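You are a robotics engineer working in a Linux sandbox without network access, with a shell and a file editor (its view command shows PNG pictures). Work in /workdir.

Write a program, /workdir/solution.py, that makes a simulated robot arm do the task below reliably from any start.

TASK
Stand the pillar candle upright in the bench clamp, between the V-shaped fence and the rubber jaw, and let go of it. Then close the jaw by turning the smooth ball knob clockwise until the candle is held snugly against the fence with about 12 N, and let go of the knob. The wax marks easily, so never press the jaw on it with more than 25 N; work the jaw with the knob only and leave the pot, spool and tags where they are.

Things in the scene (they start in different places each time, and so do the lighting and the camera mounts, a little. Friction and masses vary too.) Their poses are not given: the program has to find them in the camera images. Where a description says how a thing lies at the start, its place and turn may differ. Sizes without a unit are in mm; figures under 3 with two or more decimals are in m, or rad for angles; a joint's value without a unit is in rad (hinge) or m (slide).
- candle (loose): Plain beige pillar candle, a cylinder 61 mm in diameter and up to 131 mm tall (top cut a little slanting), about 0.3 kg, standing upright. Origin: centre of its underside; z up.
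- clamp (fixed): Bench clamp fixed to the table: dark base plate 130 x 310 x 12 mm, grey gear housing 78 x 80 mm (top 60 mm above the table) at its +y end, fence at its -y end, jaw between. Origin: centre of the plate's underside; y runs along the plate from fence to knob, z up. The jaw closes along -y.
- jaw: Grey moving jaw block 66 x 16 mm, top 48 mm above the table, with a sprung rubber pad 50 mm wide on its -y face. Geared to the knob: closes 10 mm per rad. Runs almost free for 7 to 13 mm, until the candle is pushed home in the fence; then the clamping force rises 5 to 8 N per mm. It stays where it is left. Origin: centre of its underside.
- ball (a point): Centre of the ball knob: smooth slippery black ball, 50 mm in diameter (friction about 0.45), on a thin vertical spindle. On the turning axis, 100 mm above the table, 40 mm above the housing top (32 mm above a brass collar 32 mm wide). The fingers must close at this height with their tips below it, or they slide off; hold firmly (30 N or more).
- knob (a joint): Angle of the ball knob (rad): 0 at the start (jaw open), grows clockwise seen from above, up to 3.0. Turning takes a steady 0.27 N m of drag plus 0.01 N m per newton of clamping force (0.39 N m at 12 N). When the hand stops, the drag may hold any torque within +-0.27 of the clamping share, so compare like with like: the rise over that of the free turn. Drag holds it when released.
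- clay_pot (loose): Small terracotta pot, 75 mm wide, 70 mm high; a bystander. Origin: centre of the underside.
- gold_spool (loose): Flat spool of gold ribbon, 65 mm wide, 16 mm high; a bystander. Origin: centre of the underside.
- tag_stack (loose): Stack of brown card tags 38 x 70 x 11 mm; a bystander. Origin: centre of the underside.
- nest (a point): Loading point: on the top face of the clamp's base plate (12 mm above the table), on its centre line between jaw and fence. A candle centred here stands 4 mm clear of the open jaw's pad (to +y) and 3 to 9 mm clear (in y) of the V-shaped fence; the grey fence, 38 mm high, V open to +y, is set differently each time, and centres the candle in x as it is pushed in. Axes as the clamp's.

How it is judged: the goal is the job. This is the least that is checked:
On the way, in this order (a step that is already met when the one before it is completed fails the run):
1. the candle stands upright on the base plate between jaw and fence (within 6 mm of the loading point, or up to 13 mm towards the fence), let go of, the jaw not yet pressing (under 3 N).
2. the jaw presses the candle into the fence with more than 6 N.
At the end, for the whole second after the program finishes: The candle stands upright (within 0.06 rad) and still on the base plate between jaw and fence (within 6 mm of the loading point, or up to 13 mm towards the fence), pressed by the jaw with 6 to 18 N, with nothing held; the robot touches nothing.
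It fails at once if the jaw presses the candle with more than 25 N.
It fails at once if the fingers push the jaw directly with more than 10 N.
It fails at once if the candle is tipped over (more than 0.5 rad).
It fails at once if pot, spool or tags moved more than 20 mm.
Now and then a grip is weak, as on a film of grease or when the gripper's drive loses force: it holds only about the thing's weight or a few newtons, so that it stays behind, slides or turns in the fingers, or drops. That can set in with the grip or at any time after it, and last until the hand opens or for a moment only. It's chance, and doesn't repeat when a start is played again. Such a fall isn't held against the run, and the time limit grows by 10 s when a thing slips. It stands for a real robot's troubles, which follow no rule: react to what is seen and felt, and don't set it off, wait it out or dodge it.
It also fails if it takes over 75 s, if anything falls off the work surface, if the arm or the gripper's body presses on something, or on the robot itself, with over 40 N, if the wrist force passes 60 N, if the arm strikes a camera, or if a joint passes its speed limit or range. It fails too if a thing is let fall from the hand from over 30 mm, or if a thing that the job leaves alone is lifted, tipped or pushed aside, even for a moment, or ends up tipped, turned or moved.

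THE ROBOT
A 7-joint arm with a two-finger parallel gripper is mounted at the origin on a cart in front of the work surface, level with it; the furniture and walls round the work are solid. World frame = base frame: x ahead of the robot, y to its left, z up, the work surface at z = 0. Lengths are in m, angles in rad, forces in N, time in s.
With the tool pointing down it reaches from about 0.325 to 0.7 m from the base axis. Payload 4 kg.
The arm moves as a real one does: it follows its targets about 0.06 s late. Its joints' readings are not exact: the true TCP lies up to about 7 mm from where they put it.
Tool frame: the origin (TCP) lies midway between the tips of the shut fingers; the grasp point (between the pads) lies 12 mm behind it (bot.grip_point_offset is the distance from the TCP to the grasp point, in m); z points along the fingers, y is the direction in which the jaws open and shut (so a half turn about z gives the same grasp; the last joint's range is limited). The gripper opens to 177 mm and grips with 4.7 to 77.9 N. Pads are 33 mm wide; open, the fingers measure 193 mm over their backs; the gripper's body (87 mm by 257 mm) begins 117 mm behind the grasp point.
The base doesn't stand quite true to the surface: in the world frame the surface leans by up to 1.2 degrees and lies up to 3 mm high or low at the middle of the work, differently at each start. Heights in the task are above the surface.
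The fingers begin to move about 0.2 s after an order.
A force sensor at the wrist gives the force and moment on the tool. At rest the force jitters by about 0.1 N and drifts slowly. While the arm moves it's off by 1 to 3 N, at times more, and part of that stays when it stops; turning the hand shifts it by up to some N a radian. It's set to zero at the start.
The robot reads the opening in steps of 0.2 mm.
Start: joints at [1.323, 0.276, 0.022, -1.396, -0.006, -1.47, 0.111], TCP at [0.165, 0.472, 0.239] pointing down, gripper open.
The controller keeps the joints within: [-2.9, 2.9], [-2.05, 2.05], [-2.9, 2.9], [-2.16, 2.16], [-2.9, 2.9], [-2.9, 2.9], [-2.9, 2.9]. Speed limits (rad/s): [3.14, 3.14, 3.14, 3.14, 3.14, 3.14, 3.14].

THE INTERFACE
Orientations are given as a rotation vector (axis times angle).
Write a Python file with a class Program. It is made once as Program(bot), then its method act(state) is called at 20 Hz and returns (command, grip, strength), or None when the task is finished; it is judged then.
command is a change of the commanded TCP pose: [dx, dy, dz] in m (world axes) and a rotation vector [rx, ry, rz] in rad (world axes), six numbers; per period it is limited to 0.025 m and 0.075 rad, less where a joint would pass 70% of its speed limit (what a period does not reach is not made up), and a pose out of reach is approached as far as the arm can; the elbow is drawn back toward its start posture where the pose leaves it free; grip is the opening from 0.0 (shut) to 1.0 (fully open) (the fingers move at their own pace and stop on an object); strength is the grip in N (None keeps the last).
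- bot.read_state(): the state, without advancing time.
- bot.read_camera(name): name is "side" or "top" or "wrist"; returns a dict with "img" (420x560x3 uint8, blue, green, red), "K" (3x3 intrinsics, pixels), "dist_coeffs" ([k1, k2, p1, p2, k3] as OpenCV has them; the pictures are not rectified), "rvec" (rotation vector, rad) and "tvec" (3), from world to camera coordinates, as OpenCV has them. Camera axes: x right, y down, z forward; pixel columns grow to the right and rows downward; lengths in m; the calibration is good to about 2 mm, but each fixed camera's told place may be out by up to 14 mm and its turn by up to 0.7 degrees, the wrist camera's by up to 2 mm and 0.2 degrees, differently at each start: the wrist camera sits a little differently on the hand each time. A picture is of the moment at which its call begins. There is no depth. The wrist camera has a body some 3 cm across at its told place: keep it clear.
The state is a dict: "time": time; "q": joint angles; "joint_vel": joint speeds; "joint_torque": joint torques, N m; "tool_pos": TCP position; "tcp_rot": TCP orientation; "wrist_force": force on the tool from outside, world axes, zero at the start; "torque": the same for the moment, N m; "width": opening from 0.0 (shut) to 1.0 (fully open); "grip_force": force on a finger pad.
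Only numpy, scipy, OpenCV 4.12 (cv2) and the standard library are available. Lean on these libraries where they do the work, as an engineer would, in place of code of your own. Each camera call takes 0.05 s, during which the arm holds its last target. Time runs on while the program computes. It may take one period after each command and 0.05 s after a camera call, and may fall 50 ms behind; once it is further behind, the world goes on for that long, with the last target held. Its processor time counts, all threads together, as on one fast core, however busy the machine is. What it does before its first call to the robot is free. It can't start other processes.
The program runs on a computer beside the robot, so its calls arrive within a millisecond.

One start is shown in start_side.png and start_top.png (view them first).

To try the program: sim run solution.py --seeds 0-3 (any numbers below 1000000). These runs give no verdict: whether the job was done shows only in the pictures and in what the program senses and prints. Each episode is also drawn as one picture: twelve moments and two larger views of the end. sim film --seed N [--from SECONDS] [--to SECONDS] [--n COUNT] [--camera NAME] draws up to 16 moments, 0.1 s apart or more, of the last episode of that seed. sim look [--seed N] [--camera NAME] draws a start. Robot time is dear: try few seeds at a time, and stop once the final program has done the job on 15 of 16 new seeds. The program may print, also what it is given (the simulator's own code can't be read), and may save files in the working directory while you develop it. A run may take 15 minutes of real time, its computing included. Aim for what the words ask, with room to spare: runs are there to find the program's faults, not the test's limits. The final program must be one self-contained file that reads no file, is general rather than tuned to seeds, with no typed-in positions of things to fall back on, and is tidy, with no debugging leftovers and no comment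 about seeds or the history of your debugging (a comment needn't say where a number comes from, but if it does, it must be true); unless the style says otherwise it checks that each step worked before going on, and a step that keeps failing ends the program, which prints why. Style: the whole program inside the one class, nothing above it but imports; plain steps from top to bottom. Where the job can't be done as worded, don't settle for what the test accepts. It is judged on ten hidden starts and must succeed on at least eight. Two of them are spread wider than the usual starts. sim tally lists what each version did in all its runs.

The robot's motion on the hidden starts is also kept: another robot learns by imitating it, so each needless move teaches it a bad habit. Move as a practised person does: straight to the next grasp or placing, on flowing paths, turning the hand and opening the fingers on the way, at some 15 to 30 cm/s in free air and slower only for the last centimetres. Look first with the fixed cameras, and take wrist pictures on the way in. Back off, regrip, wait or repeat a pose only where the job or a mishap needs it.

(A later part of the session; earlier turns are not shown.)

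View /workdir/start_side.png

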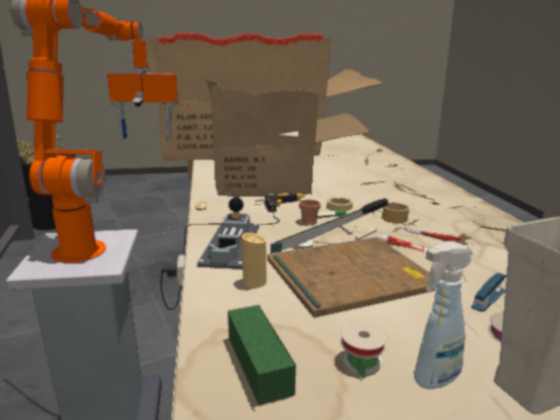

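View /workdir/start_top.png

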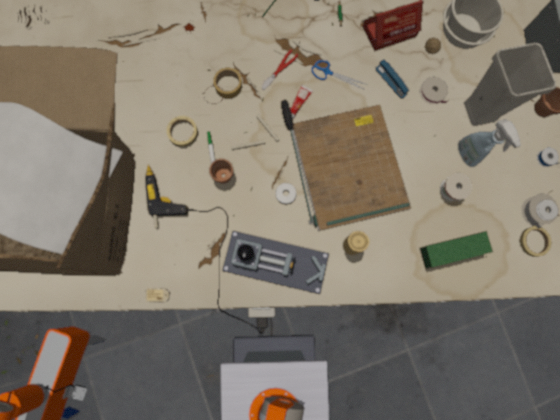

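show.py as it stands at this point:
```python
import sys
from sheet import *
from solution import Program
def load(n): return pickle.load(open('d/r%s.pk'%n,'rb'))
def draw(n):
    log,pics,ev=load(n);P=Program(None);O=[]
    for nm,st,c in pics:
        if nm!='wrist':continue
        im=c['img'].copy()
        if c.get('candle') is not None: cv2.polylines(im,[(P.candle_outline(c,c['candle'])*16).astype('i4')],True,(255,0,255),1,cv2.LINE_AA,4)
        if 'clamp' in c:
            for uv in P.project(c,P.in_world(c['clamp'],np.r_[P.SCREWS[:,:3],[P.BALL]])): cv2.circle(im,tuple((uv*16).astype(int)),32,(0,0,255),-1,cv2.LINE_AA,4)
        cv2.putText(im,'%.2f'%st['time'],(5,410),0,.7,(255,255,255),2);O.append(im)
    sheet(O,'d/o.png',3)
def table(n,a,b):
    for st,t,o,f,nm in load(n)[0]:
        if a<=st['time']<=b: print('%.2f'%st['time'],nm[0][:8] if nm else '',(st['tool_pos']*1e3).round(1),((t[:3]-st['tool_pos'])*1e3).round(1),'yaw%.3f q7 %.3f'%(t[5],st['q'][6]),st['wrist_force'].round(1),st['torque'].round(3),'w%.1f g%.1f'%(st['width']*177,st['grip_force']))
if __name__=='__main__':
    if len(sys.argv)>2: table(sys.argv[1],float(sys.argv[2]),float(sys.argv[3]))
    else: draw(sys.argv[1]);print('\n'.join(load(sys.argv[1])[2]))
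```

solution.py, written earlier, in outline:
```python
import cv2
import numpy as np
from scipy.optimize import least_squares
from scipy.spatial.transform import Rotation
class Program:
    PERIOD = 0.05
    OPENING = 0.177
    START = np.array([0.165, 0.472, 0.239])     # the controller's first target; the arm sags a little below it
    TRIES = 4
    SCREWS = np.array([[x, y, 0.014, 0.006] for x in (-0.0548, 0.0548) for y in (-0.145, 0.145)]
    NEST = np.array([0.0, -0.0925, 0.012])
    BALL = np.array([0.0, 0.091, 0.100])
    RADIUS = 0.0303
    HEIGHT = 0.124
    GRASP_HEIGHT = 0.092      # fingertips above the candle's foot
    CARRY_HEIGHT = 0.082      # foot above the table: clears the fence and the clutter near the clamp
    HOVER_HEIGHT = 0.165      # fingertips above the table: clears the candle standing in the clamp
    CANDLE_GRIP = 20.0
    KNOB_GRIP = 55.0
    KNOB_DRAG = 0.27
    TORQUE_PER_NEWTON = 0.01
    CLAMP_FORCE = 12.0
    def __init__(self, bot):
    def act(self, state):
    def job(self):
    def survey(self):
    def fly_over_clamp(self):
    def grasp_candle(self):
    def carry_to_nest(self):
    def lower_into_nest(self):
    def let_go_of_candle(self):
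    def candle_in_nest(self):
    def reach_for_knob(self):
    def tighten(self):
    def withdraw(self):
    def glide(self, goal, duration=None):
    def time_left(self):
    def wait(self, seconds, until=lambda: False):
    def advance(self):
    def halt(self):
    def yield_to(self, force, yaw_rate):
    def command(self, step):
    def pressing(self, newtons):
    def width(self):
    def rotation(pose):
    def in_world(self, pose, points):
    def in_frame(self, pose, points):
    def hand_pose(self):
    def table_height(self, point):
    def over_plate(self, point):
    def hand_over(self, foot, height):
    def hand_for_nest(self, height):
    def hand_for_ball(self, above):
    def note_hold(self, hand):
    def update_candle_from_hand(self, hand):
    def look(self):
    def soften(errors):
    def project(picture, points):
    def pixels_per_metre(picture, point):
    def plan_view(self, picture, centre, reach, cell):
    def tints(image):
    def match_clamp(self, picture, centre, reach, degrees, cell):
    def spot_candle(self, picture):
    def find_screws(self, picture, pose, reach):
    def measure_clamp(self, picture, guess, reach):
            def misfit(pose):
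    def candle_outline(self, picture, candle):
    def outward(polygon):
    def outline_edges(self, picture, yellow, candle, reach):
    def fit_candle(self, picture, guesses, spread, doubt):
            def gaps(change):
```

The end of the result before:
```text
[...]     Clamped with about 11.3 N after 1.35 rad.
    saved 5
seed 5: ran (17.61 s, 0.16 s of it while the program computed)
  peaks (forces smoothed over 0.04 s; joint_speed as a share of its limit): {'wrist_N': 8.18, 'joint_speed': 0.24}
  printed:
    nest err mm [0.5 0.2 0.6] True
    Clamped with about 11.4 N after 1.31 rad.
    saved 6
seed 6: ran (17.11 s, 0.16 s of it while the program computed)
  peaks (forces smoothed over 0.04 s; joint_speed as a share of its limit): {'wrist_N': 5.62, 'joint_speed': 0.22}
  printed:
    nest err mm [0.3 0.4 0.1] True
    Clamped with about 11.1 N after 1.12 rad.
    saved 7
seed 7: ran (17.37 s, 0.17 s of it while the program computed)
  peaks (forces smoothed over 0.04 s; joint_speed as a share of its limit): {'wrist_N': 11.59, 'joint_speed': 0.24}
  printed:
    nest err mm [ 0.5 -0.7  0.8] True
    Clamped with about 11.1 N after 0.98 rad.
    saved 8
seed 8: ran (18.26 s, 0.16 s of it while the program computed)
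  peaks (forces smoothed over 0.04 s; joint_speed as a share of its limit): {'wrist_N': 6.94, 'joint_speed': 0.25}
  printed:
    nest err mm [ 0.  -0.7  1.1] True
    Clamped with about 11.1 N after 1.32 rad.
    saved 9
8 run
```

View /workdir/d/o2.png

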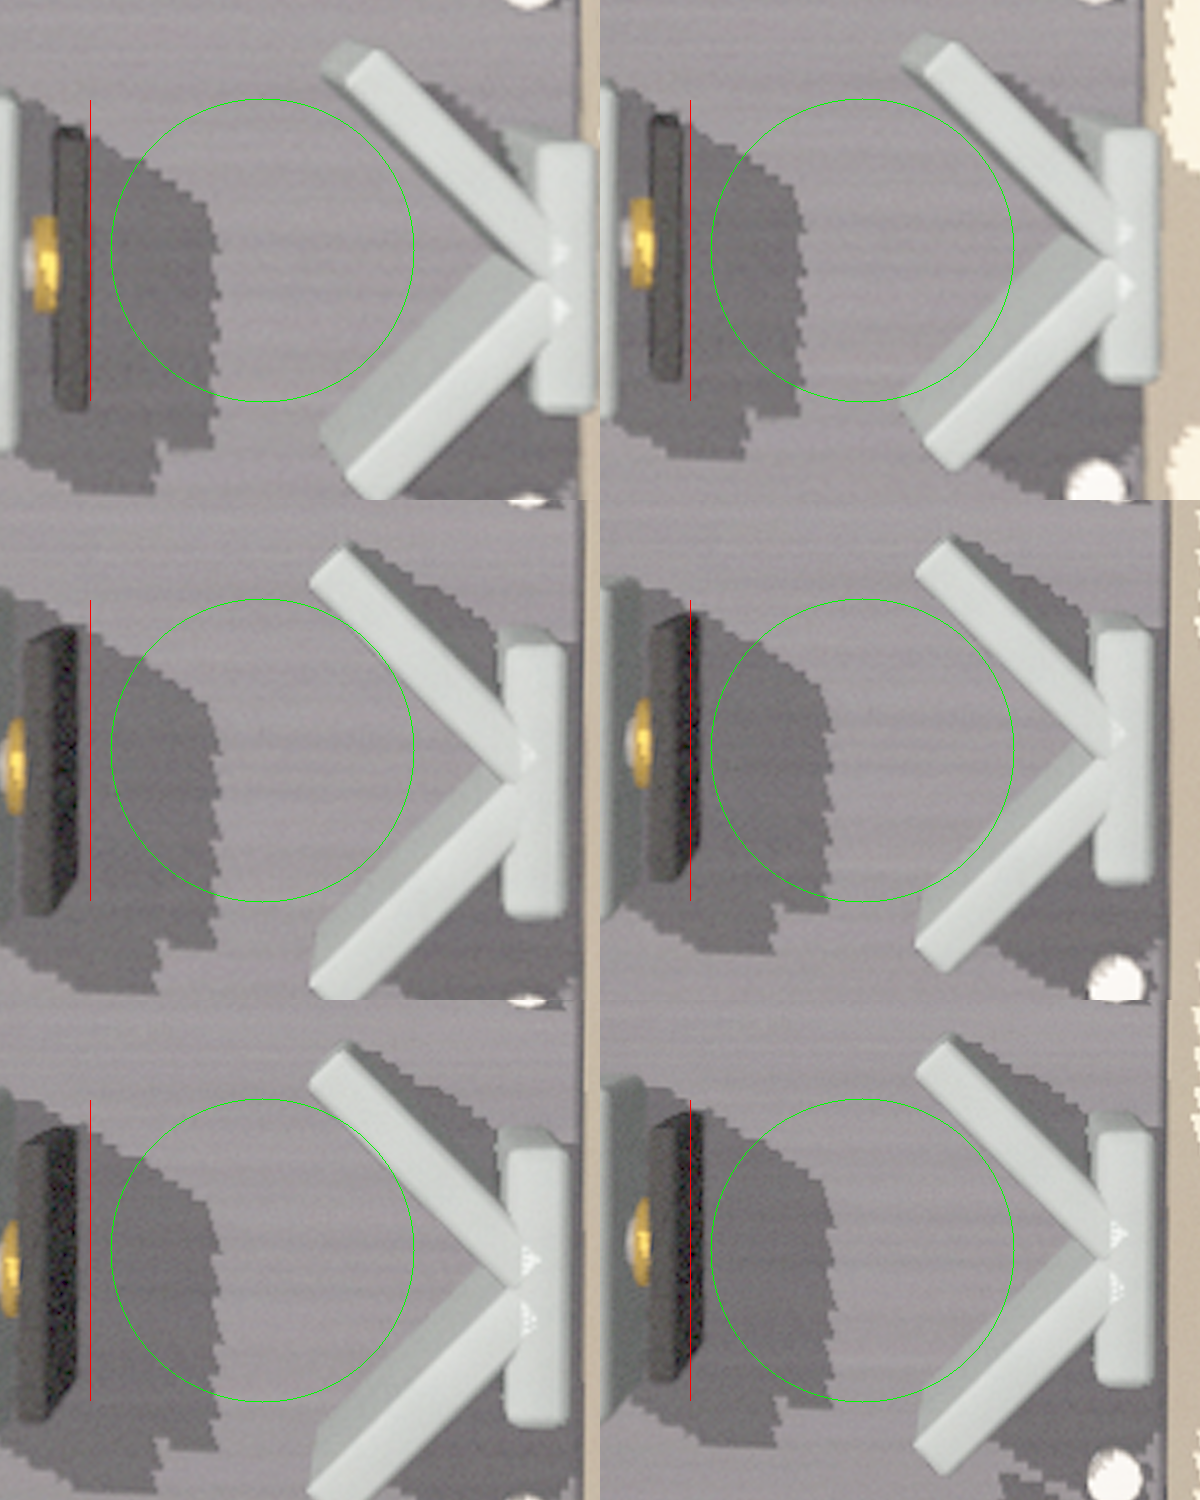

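```bash
cd /workdir; python3 show.py 5; python3 show.py 5 5.6 9 | cut -c1-150; python3 - <<'E'
from show import *
for n in range(2,10):
    log=load(n)[0];F=np.array([np.linalg.norm(l[0]['wrist_force']) for l in log]);i=F.argmax();print(n,F[i].round(1),log[i][0]['time'],log[i][4],log[i][0]['wrist_force'].round(1), 'Tz max',max(l[0]['torque'][2] for l in log).round(3))
E
```

View /workdir/d/o.png

```text
2.41 clamp True [ 0.5354  0.0731 -0.0024 -0.0016  0.008  -0.2486] 24ms
4.16 candle [ 0.3869 -0.2955  0.0001 -0.0026  0.0094  0.1233  0.1297  0.1353] q1.00 28ms
5.51 candle [ 0.3869 -0.295   0.0026 -0.0046  0.0118  0.1226  0.1112  0.2198] q0.96 17ms
5.51   hold [ 0.0004  0.0004 -0.0874] [-0.0042  0.0008] w0.0608
5.86 candle [ 0.3888 -0.295   0.0087 -0.0052  0.0057  0.1226  0.1112  0.2198] q0.99 16ms
5.86   hold [ 0.0038  0.0003 -0.0968] [-0.0058 -0.0056] w0.0591
7.31 clamp False [ 0.5354  0.0731 -0.0024 -0.0016  0.008  -0.2486] 4ms
7.31 candle [ 0.3926 -0.2963  0.0008 -0.0031  0.0097  0.1238  0.1173  0.2415] q0.94 23ms
7.66 candle [ 0.3926 -0.2963  0.0013 -0.0042  0.0111  0.1235  0.1299  0.2392] q0.97 16ms
8.96 candle [ 0.3926 -0.296   0.0026 -0.006   0.013   0.1223  0.0461  0.2194] q0.96 23ms
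8.96   hold [-0.0005 -0.     -0.0898] [-0.0055  0.005 ] w0.0593
9.31 candle [ 0.3893 -0.2943  0.0179  0.0009  0.0313  0.1223  0.0461  0.2194] q1.00 16ms
9.31   hold [-0.0003 -0.0004 -0.0877] [-0.0025  0.0164] w0.0593
11.06 clamp False [ 0.5354  0.0731 -0.0024 -0.0016  0.008  -0.2486] 4ms
11.06 candle [ 0.5071 -0.0283  0.0823  0.0001  0.0088  0.1223  0.0461  0.2194] q1.00 20ms
11.06   hold [-0.0005 -0.0003 -0.0876] [-0.0017  0.0194] w0.0593
11.46 clamp False [ 0.5354  0.0731 -0.0024 -0.0016  0.008  -0.2486] 4ms
11.46 candle [ 0.5152 -0.0151  0.062  -0.0013  0.0075  0.1223  0.0461  0.2194] q0.99 16ms
11.46   hold [-0.0003 -0.0004 -0.087 ] [-0.0014  0.0209] w0.0593
13.06 clamp True [ 0.5344  0.0733 -0.001  -0.0018  0.0092 -0.2495] 15ms
13.06 candle [ 0.5126 -0.0161  0.0122 -0.0027  0.0108  0.1221  0.0992  0.2082] q0.91 20ms
14.11 clamp True [ 0.5327  0.0722 -0.0028  0.0002  0.0132 -0.2496] 19ms
5.61 carry_to [ 387.4 -295.    90.2] [ 0.2 -0.3  4.8] yaw-0.249 q7 -0.363 [ 0.6  1.  -2.7] [ 0.003 -0.026 -0.009] w60.8 g20.0
5.66 carry_to [ 387.8 -295.3   91. ] [-0.2  0.   7.2] yaw-0.249 q7 -0.361 [ 0.6  0.8 -2.6] [-0.129 -0.002 -0.021] w60.8 g20.0
5.71 carry_to [ 387.  -295.    92.6] [ 0.6 -0.3  9.8] yaw-0.249 q7 -0.357 [ 1.3  0.1 -0.5] [-0.04  -0.109 -0.002] w59.3 g20.0
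5.76 carry_to [ 385.9 -294.3   95.5] [ 1.7 -1.  12.1] yaw-0.249 q7 -0.349 [ 1.   0.5 -2. ] [-0.021 -0.024 -0.143] w59.3 g20.0
5.81 carry_to [ 385.8 -294.2  100.1] [ 1.8 -1.1 13.3] yaw-0.249 q7 -0.351 [ 0.8  0.6 -1.1] [-0.03  -0.024  0.003] w59.1 g20.0
5.86 carry_to [ 386.2 -294.4  105.5] [ 1.4 -0.9 11.3] yaw-0.249 q7 -0.349 [ 0.  -0.3 -3.2] [-0.005 -0.065 -0.002] w59.1 g20.0
5.96 carry_to [ 387.6 -295.5  113.5] [0.  0.2 5.1] yaw-0.249 q7 -0.348 [ 0.1  0.  -3.1] [-0.045 -0.043 -0.006] w59.1 g20.0
6.01 carry_to [ 387.6 -295.2  115.7] [-0.  -0.1  3. ] yaw-0.249 q7 -0.347 [ 0.6 -0.  -2.6] [ 0.028 -0.041 -0.01 ] w59.1 g20.0
6.06 carry_to [ 387.5 -295.1  117.7] [ 0.1 -0.2  0. ] yaw-0.249 q7 -0.346 [ 1.   1.1 -1.7] [ 0.014 -0.021 -0.009] w59.1 g20.0
6.11 carry_to [ 387.6 -295.3  118.1] [-0.  -0.  -2.7] yaw-0.249 q7 -0.345 [ 0.5  0.3 -2.4] [-0.04  -0.06  -0.011] w59.1 g20.0
6.16 carry_to [ 387.8 -295.3  117.8] [-0.2 -0.  -5.8] yaw-0.249 q7 -0.344 [ 0.6  0.3 -3.2] [ 0.004 -0.032 -0.01 ] w59.1 g20.0
6.21 carry_to [ 388.5 -295.6  117.1] [-0.9  0.3 -9.1] yaw-0.249 q7 -0.344 [ 1.1  1.3 -1.1] [ 0.007 -0.046  0.   ] w59.1 g20.0
6.26 carry_to [ 389.2 -296.1  114.6] [ -1.6   0.8 -10.9] yaw-0.249 q7 -0.343 [ 0.4  0.5 -0.9] [-0.017 -0.047 -0.011] w59.1 g20.0
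6.31 carry_to [ 389.6 -296.4  110.5] [ -2.    1.1 -11. ] yaw-0.249 q7 -0.343 [ 0.  -0.4 -2.3] [-0.034 -0.046  0.002] w59.1 g20.0
6.36 carry_to [ 389.6 -296.3  105.8] [-2.   1.  -9.8] yaw-0.249 q7 -0.343 [-0.7  0.1 -2.5] [-0.041 -0.063 -0.001] w59.1 g20.0
6.41 carry_to [ 389.1 -296.   101.1] [-1.5  0.7 -7.3] yaw-0.249 q7 -0.343 [ 1.7  3.6 13.3] [-0.119 -0.531 -0.003] w59.1 g20.1
6.46 carry_to [ 390.  -296.3  100.6] [-2.4  1.  -7.9] yaw-0.249 q7 -0.341 [-0.6  3.8 27.9] [ 0.906  0.024 -0.02 ] w59.1 g20.1
6.51 carry_to [ 391.4 -296.   100.2] [-3.8  0.7 -7.5] yaw-0.249 q7 -0.339 [-1.   5.8 36.3] [ 0.997  0.731 -0.091] w59.1 g20.1
6.56 let_go_o [ 391.5 -296.1  100.2] [-3.9  0.8 -7.4] yaw-0.249 q7 -0.339 [-2.6  7.4 41.7] [ 1.574  0.804 -0.021] w59.1 g20.1
6.61 let_go_o [ 391.7 -296.3  100.2] [-4.1  1.  -7.4] yaw-0.249 q7 -0.338 [-3.3  6.8 41.7] [ 1.725  0.949 -0.051] w59.1 g20.1
6.66 let_go_o [ 391.7 -296.2  100.2] [-4.1  0.9 -7.4] yaw-0.249 q7 -0.337 [-3.1  6.9 42. ] [ 1.665  0.943 -0.017] w59.1 g20.1
6.71 let_go_o [ 391.7 -296.2  100.2] [-4.1  0.9 -7.4] yaw-0.249 q7 -0.336 [-3.   6.8 41.9] [ 1.651  0.917 -0.019] w59.1 g20.1
6.76 let_go_o [ 391.6 -296.2  100.2] [-4.   0.9 -7.4] yaw-0.249 q7 -0.335 [-2.8  7.  41.5] [ 1.625  0.895 -0.026] w59.1 g20.1
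6.81 let_go_o [ 391.4 -295.9   95.4] [-3.8  0.6 -2.7] yaw-0.249 q7 -0.334 [ 1.2  1.4 -5.4] [-0.052 -0.241 -0.001] w63.5 g0.0
6.86 let_go_o [ 388.4 -294.5   94.4] [-0.8 -0.8 -0.2] yaw-0.249 q7 -0.334 [-4.   4.5  2.4] [ 0.398  0.449 -0.007] w71.6 g0.0
6.91 let_go_o [ 388.1 -295.3   93.7] [-0.5 -0.   4.4] yaw-0.249 q7 -0.333 [ 1.4  1.1 -1.2] [-0.003 -0.081 -0.011] w80.8 g0.0
6.96 let_go_o [ 388. -296.   94.] [-0.4  0.7 10. ] yaw-0.249 q7 -0.333 [ 0.8 -0.1  1. ] [-0.05  -0.035 -0.004] w89.4 g0.0
7.01 let_go_o [ 387.  -295.1   95.2] [ 0.6 -0.2 16.1] yaw-0.249 q7 -0.331 [ 1.4  1.  -1.7] [ 0.025 -0.028 -0.009] w93.1 g0.0
7.06 let_go_o [ 385.4 -294.   100.3] [ 2.2 -1.3 19.4] yaw-0.249 q7 -0.330 [ 0.3 -0.1 -0.5] [ 0.01  -0.047 -0.002] w94.4 g0.0
7.11 let_go_o [ 385.  -293.9  107.8] [ 2.6 -1.4 20.8] yaw-0.249 q7 -0.328 [-0.1  0.9 -2. ] [-0.006 -0.055 -0.006] w94.7 g0.0
7.16 let_go_o [ 385.5 -294.3  116.3] [ 2.1 -1.  21.2] yaw-0.249 q7 -0.326 [ 0.3 -0.5 -1.2] [-0.01  -0.073 -0.01 ] w94.9 g0.0
7.21 let_go_o [ 386.3 -294.8  125.2] [ 1.3 -0.5 20.6] yaw-0.249 q7 -0.324 [ 0.5 -0.4  0. ] [ 0.002 -0.056 -0.007] w94.9 g0.0
7.26 let_go_o [ 387.1 -295.3  134.2] [ 0.5  0.  19. ] yaw-0.249 q7 -0.322 [0.7 0.6 0.2] [-0.056 -0.127 -0.003] w94.9 g0.0
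7.31 grasp_ca [ 387.3 -295.4  142.6] [ 0.6  0.1 17.6] yaw-0.249 q7 -0.320 [2.8 0.7 1.5] [-0.014 -0.056 -0.006] w94.9 g0.0
7.41 grasp_ca [ 387.5 -295.7  152.2] [ 1.1  0.3 14.9] yaw-0.249 q7 -0.318 [ 0.9  0.1 -2.3] [-0.059 -0.073 -0.005] w94.9 g0.0
7.46 grasp_ca [ 386.5 -294.4  157.1] [ 3.1 -1.1 15.1] yaw-0.249 q7 -0.317 [ 0.3  1.7 -0.3] [ 0.026 -0.051 -0.004] w94.9 g0.0
7.51 grasp_ca [ 386.7 -294.3  164.1] [ 4.1 -1.3 11.3] yaw-0.249 q7 -0.315 [0.1 0.1 1.4] [ 0.01  -0.029 -0.015] w94.9 g0.0
7.56 grasp_ca [ 388.3 -295.   169.7] [ 3.7 -0.8  8. ] yaw-0.249 q7 -0.313 [0.7 0.7 1.9] [-0.016 -0.046 -0.007] w94.9 g0.0
7.61 grasp_ca [ 390.1 -295.4  173.5] [ 2.9 -0.5  5.2] yaw-0.249 q7 -0.311 [0.7 0.8 1.4] [-0.012 -0.068 -0.011] w94.9 g0.0
7.66 grasp_ca [ 391.8 -295.7  176. ] [ 1.9 -0.2  2. ] yaw-0.249 q7 -0.309 [1.  1.7 0.8] [-0.014 -0.063 -0.01 ] w94.9 g0.0
7.76 grasp_ca [ 394.  -296.3  177.7] [-0.   0.3 -2.6] yaw-0.249 q7 -0.307 [1.  0.6 0. ] [ 0.016 -0.053 -0.009] w94.9 g0.0
7.81 grasp_ca [ 394.1 -296.1  177.6] [-0.2  0.1 -6.6] yaw-0.249 q7 -0.307 [ 1.1  0.6 -0.5] [ 0.012 -0.059 -0.011] w94.9 g0.0
7.86 grasp_ca [ 394.8 -296.4  177. ] [ -1.    0.4 -10.2] yaw-0.249 q7 -0.306 [1.3 1.3 2. ] [ 0.007 -0.054 -0.01 ] w94.9 g0.0
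7.91 grasp_ca [ 395.6 -297.   173.6] [ -1.7   0.9 -10.8] yaw-0.249 q7 -0.306 [1.  2.1 0.8] [-0.008 -0.058 -0.014] w94.9 g0.0
7.96 grasp_ca [ 395.5 -296.9  169. ] [ -1.7   0.8 -10.6] yaw-0.249 q7 -0.306 [0.2 2.4 0.1] [ 0.002 -0.053 -0.007] w94.9 g0.0
8.01 grasp_ca [ 395.2 -296.7  164.4] [ -1.4   0.6 -11.2] yaw-0.249 q7 -0.306 [0.5 1.5 0.4] [-0.006 -0.058 -0.012] w94.9 g0.0
8.06 grasp_ca [ 395.  -296.6  159.5] [ -1.2   0.6 -12. ] yaw-0.249 q7 -0.306 [1.3 0.2 0.6] [-0.008 -0.061 -0.002] w94.9 g0.0
8.11 grasp_ca [ 394.8 -296.6  154. ] [ -1.1   0.5 -12.2] yaw-0.249 q7 -0.306 [-0.1  0.2 -0.5] [-0.013 -0.042 -0.006] w94.9 g0.0
8.16 grasp_ca [ 394.5 -296.5  148. ] [ -0.9   0.4 -11.7] yaw-0.249 q7 -0.306 [ 1.4 -1.5  0.3] [ 0.005 -0.059 -0.011] w94.9 g0.0
8.21 grasp_ca [ 394.2 -296.5  141.9] [ -0.6   0.4 -11. ] yaw-0.249 q7 -0.306 [ 1.7 -0.3 -0.2] [-0.005 -0.046 -0.009] w94.9 g0.0
8.26 grasp_ca [ 394.  -296.5  136.2] [ -0.5   0.3 -10.9] yaw-0.249 q7 -0.306 [1.2 1.2 0.8] [-0.    -0.052 -0.015] w94.9 g0.0
8.31 grasp_ca [ 393.9 -296.5  130.6] [ -0.4   0.4 -11.2] yaw-0.249 q7 -0.306 [1.7 1.3 0.9] [-0.007 -0.05  -0.009] w94.9 g0.0
8.36 grasp_ca [ 393.8 -296.6  124.9] [ -0.4   0.5 -11.1] yaw-0.249 q7 -0.306 [0.3 1.7 0.1] [-0.011 -0.06  -0.003] w94.9 g0.0
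8.41 grasp_ca [ 393.7 -296.6  119. ] [ -0.3   0.5 -10.6] yaw-0.249 q7 -0.306 [-1.6  0.4 -0.3] [ 0.005 -0.064 -0.001] w94.9 g0.0
8.46 grasp_ca [ 393.5 -296.7  113.3] [-0.1  0.5 -9.8] yaw-0.249 q7 -0.307 [-0.9  1.4  0.1] [-0.009 -0.046 -0.012] w94.9 g0.0
8.51 grasp_ca [ 393.4 -296.7  107.9] [-0.   0.5 -8.5] yaw-0.249 q7 -0.307 [-1.6  0.8 -1.1] [-0.002 -0.074 -0.003] w94.9 g0.0
8.56 grasp_ca [ 393.3 -296.7  103. ] [ 0.1  0.6 -6.8] yaw-0.249 q7 -0.307 [-0.9  0.4 -0.9] [-0.009 -0.056 -0.005] w94.9 g0.0
8.61 grasp_ca [ 393.2 -296.7   98.8] [ 0.1  0.5 -4.7] yaw-0.249 q7 -0.308 [ 0.3 -0.4 -0.9] [-0.014 -0.05  -0.006] w94.9 g0.0
8.66 grasp_ca [ 393.2 -296.5   95.6] [ 0.1  0.4 -2.2] yaw-0.249 q7 -0.308 [ 1.2  0.1 -0.3] [-0.017 -0.057  0.002] w94.9 g0.0
8.71 grasp_ca [ 393.2 -296.4   93.5] [ 0.1  0.2 -0.2] yaw-0.249 q7 -0.308 [ 0.6  0.9 -0.5] [-0.007 -0.047 -0.004] w94.9 g0.0
8.76 grasp_ca [ 393.3 -296.3   92.7] [0.  0.2 0.6] yaw-0.249 q7 -0.308 [ 0.4  0.6 -0.7] [-0.016 -0.049 -0.   ] w90.7 g0.0
8.81 grasp_ca [ 393.5 -296.3   92.7] [-0.2  0.1  0.7] yaw-0.249 q7 -0.308 [0.4 0.3 0.3] [-0.016 -0.048 -0.007] w82.6 g0.0
8.86 grasp_ca [ 393.7 -296.2   92.6] [-0.4  0.   0.8] yaw-0.249 q7 -0.308 [ 0.2  0.2 -0.1] [-0.008 -0.037 -0.006] w73.4 g0.0
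8.91 grasp_ca [ 393.8 -296.1   92.5] [-0.4 -0.1  0.9] yaw-0.249 q7 -0.307 [0.7 0.5 0.4] [-0.017 -0.045 -0.003] w63.7 g0.0
8.96 carry_to [ 393.8 -296.    92.4] [-0.5 -0.2  1.7] yaw-0.249 q7 -0.307 [ 0.8 -0.1  0.8] [-0.072 -0.047 -0.004] w59.3 g19.9
2 8.3 5.8083 ['carry_to_nest'] [ 2.7 -2.8 -7.3] Tz max 0.388
3 7.9 9.775 ['let_go_of_candle'] [-0.9  1.   7.8] Tz max 0.42
4 10.7 8.8583 ['let_go_of_candle'] [-1.4 -0.1 10.7] Tz max 0.392
5 42.7 6.6583 ['let_go_of_candle'] [-3.1  6.9 42. ] Tz max 0.398
6 9.2 15.4083 ['withdraw'] [-5.7 -3.8  6.2] Tz max 0.413
7 6.3 9.6083 ['let_go_of_candle'] [ 0.9 -0.8  6.2] Tz max 0.398
8 12.6 9.7667 ['let_go_of_candle'] [-1.4 -0.3 12.5] Tz max 0.389
9 7.4 10.1083 ['let_go_of_candle'] [-2.   1.2  7.1] Tz max 0.391
```

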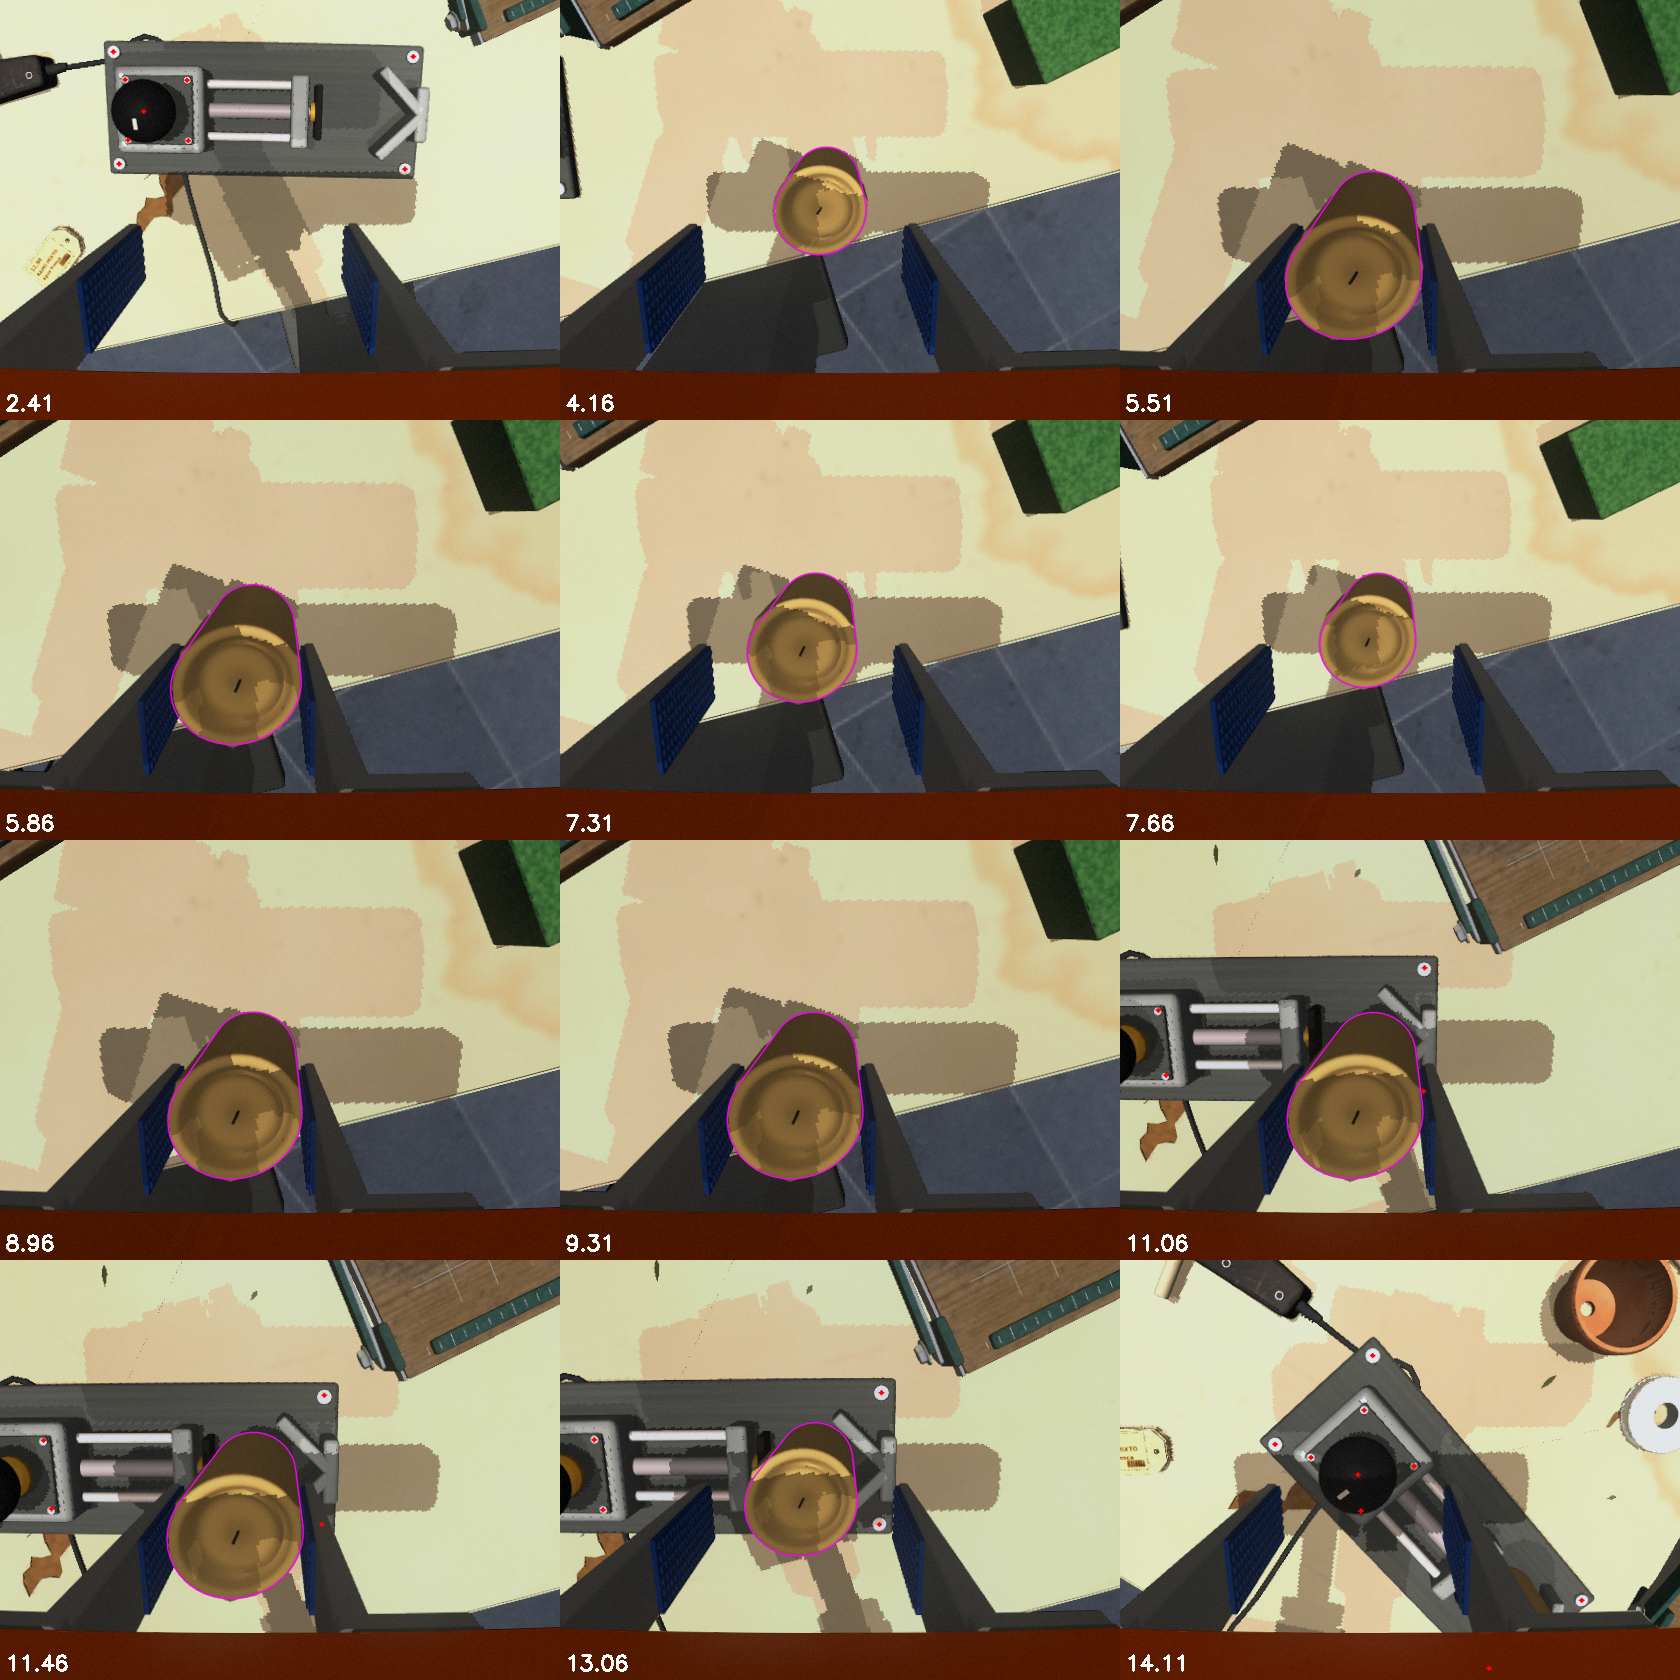

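```bash
cd /workdir; python3 - <<'E'
from show import *
import solution
G=Program(None)
orig=cv2.minMaxLoc;S=[]
def mm(x): r=orig(x);S.append(round(r[1],2));return r
cv2.minMaxLoc=mm
for n in range(1,10):
    for nm,st,c in load(n)[1]:
        if 'clamp' in c or (nm=='wrist' and 0):
            S.clear();f=G.find_screws(c,c['clamp'],8);print(n,'%.1f'%st['time'],S,(~np.isnan(f[:,0])).astype(int),np.nan_to_num(np.linalg.norm(f-G.project(c,G.in_world(c['clamp'],G.SCREWS[:,:3])),axis=1)).round(1))
c=[c for nm,st,c in load(5)[1] if abs(st['time']-11.06)<.02][0]
cv2.imwrite('d/o.png',cv2.resize(c['img'][120:290,0:340],None,fx=4,fy=4,interpolation=cv2.INTER_NEAREST))
E
```

View /workdir/d/o.png

```text
1 2.5 [0.87, 0.93, 0.95, 0.93, 0.87, 0.49, 0.86, 0.68] [1 1 1 1 1 0 1 0] [0.2 0.  0.1 0.  0.3 0.  0.1 0. ]
1 7.9 [0.37, 0.97, 0.74, 0.91] [0 0 1 0 1 0 1 0] [0.  0.  0.1 0.  0.1 0.  0.  0. ]
1 8.3 [0.49, 0.77, 0.73, 0.88] [0 0 1 0 1 0 1 0] [0.  0.  0.  0.  0.1 0.  0.1 0. ]
1 10.1 [0.8, 0.87, 0.78, 0.88] [1 0 1 0 1 0 1 0] [0.3 0.  0.3 0.  0.2 0.  0.1 0. ]
1 11.1 [0.23, 0.89, 0.88, 0.96, 0.48, 0.77, 0.88, 0.86] [0 1 1 1 0 1 1 1] [0.  0.1 0.1 0.1 0.  0.3 0.2 0.2]
2 2.5 [0.95, 0.94, 0.94, 0.95, 0.89, 0.64, 0.84, 0.69] [1 1 1 1 1 0 1 0] [0.1 0.  0.1 0.  0.2 0.  0.2 0. ]
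2 7.3 [0.38, 0.95, 0.73, 0.91] [0 0 1 0 1 0 1 0] [0.  0.  0.  0.  0.1 0.  0.1 0. ]
2 7.7 [0.36, 0.74, 0.72, 0.92] [0 0 1 0 1 0 1 0] [0.  0.  0.1 0.  0.2 0.  0.1 0. ]
2 9.4 [0.89, 0.76, 0.74, 0.87] [1 0 1 0 1 0 1 0] [0.2 0.  0.1 0.  0.2 0.  0.1 0. ]
2 10.4 [0.37, 0.98, 0.81, 0.97, 0.55, 0.86, 0.93, 0.92] [0 1 1 1 0 1 1 1] [0.  0.2 0.1 0.2 0.  0.  0.1 0.1]
3 2.3 [0.92, 0.91, 0.93, 0.93, 0.87, 0.62, 0.89, 0.77] [1 1 1 1 1 0 1 1] [0.1 0.1 0.1 0.  0.1 0.  0.1 0.3]
3 8.4 [0.48, 0.93, 0.86, 0.92] [0 0 1 0 1 0 1 0] [0.  0.  0.1 0.  0.2 0.  0.2 0. ]
3 8.8 [0.51, 0.93, 0.89, 0.91] [0 0 1 0 1 0 1 0] [0.  0.  0.  0.  0.1 0.  0.2 0. ]
3 10.4 [0.97, 0.92, 0.89, 0.87] [1 0 1 0 1 0 1 0] [0.2 0.  0.2 0.  0.1 0.  0.2 0. ]
3 11.4 [0.34, 0.96, 0.8, 0.96, 0.52, 0.8, 0.95, 0.9] [0 1 1 1 0 1 1 1] [0.  0.1 0.1 0.1 0.  0.2 0.2 0.1]
4 2.4 [0.95, 0.88, 0.97, 0.93, 0.79, 0.61, 0.64, 0.68] [1 1 1 1 1 0 0 0] [0.1 0.  0.1 0.1 0.1 0.  0.  0. ]
4 7.5 [0.33, 0.75, 0.7, 0.76] [0 0 1 0 0 0 1 0] [0.  0.  2.2 0.  0.  0.  2.3 0. ]
4 7.9 [0.36, 0.85, 0.73, 0.73] [0 0 1 0 1 0 1 0] [0.  0.  0.1 0.  0.5 0.  0.3 0. ]
4 9.6 [0.91, 0.8, 0.75, 0.73] [1 0 1 0 1 0 1 0] [0.2 0.  0.2 0.  0.3 0.  0.3 0. ]
4 10.7 [0.22, 0.92, 0.89, 0.93, 0.66, 0.79, 0.79, 0.89] [0 1 1 1 0 1 1 1] [0.  0.2 0.1 0.  0.  0.1 0.1 0.2]
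5 2.4 [0.88, 0.91, 0.92, 0.93, 0.82, 0.49, 0.82, 0.57] [1 1 1 1 1 0 1 0] [0.2 0.  0.1 0.  0.5 0.  0.3 0. ]
5 7.3 [] [0 0 0 0 0 0 0 0] [0. 0. 0. 0. 0. 0. 0. 0.]
5 11.1 [0.42, 0.95, 0.67, 0.92] [0 0 1 0 0 0 1 0] [0.  0.  1.5 0.  0.  0.  1.6 0. ]
5 11.5 [0.36, 0.91, 0.72, 0.89] [0 0 1 0 0 0 1 0] [0.  0.  1.7 0.  0.  0.  1.7 0. ]
5 13.1 [0.92, 0.95, 0.68, 0.88] [1 0 1 0 0 0 1 0] [0.1 0.  0.1 0.  0.  0.  0.  0. ]
5 14.1 [0.16, 0.92, 0.75, 0.97, 0.55, 0.79, 0.81, 0.89] [0 1 1 1 0 1 1 1] [0.  0.3 0.1 0.1 0.  0.1 0.1 0.1]
6 2.4 [0.93, 0.89, 0.96, 0.9, 0.85, 0.51, 0.88, 0.67] [1 1 1 1 1 0 1 0] [0.1 0.  0.1 0.1 0.2 0.  0.2 0. ]
6 8.1 [0.39, 0.86, 0.74, 0.93] [0 0 1 0 1 0 1 0] [0.  0.  0.  0.  0.3 0.  0.2 0. ]
6 8.5 [0.36, 0.85, 0.7, 0.88] [0 0 1 0 0 0 1 0] [0.  0.  0.4 0.  0.  0.  0.2 0. ]
6 10.2 [0.92, 0.86, 0.72, 0.91] [1 0 1 0 1 0 1 0] [0.1 0.  0.1 0.  0.4 0.  0.3 0. ]
6 11.2 [0.21, 0.86, 0.76, 0.97, 0.48, 0.86, 0.87, 0.94] [0 1 1 1 0 1 1 1] [0.  0.2 0.1 0.2 0.  0.3 0.1 0.2]
7 2.5 [0.95, 0.95, 0.97, 0.94, 0.83, 0.46, 0.82, 0.61] [1 1 1 1 1 0 1 0] [0.1 0.1 0.1 0.  0.3 0.  0.2 0. ]
7 7.9 [0.21, 0.93, 0.73, 0.93] [0 0 1 0 1 0 1 0] [0. 0. 0. 0. 0. 0. 0. 0.]
7 8.3 [0.46, 0.91, 0.76, 0.93] [0 0 1 0 1 0 1 0] [0.  0.  0.  0.  0.1 0.  0.1 0. ]
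7 10.2 [0.98, 0.94, 0.79, 0.93] [1 0 1 0 1 0 1 0] [0.1 0.  0.1 0.  0.1 0.  0.1 0. ]
7 11.2 [0.23, 0.96, 0.83, 0.97, 0.44, 0.79, 0.85, 0.87] [0 1 1 1 0 1 1 1] [0.  0.2 0.1 0.1 0.  0.1 0.1 0.1]
8 2.0 [0.94, 0.96, 0.94, 0.93, 0.89, 0.5, 0.91, 0.65] [1 1 1 1 1 0 1 0] [0.  0.1 0.1 0.2 0.3 0.  0.1 0. ]
8 8.4 [0.3, 0.9, 0.69, 0.94] [0 0 1 0 0 0 1 0] [0.  0.  0.6 0.  0.  0.  1.4 0. ]
8 8.8 [0.41, 0.91, 0.71, 0.84] [0 0 1 0 0 0 1 0] [0.  0.  0.7 0.  0.  0.  1.7 0. ]
8 10.5 [0.92, 0.88, 0.74, 0.83] [1 0 1 0 1 0 1 0] [0.2 0.  0.2 0.  0.3 0.  0.3 0. ]
8 11.7 [0.97, 0.32, 0.98, 0.42, 0.89, 0.83, 0.93] [0 1 0 1 0 1 1 1] [0.  0.1 0.  0.2 0.  0.1 0.3 0.1]
9 2.3 [0.96, 0.95, 0.95, 0.93, 0.9, 0.59, 0.83, 0.65] [1 1 1 1 1 0 1 0] [0.1 0.1 0.1 0.  0.2 0.  0.2 0. ]
9 8.7 [0.22, 0.92, 0.81, 0.91] [0 0 1 0 1 0 1 0] [0.  0.  0.  0.  0.1 0.  0.1 0. ]
9 9.1 [0.36, 0.87, 0.8, 0.9] [0 0 1 0 1 0 1 0] [0.  0.  0.  0.  0.1 0.  0.1 0. ]
9 10.8 [0.93, 0.9, 0.84, 0.91] [1 0 1 0 1 0 1 0] [0.1 0.  0.1 0.  0.  0.  0.1 0. ]
9 11.8 [0.34, 0.96, 0.85, 0.94, 0.5, 0.77, 0.95, 0.9] [0 1 1 1 0 1 1 1] [0.  0.2 0.1 0.1 0.  0.1 0.1 0.1]
```

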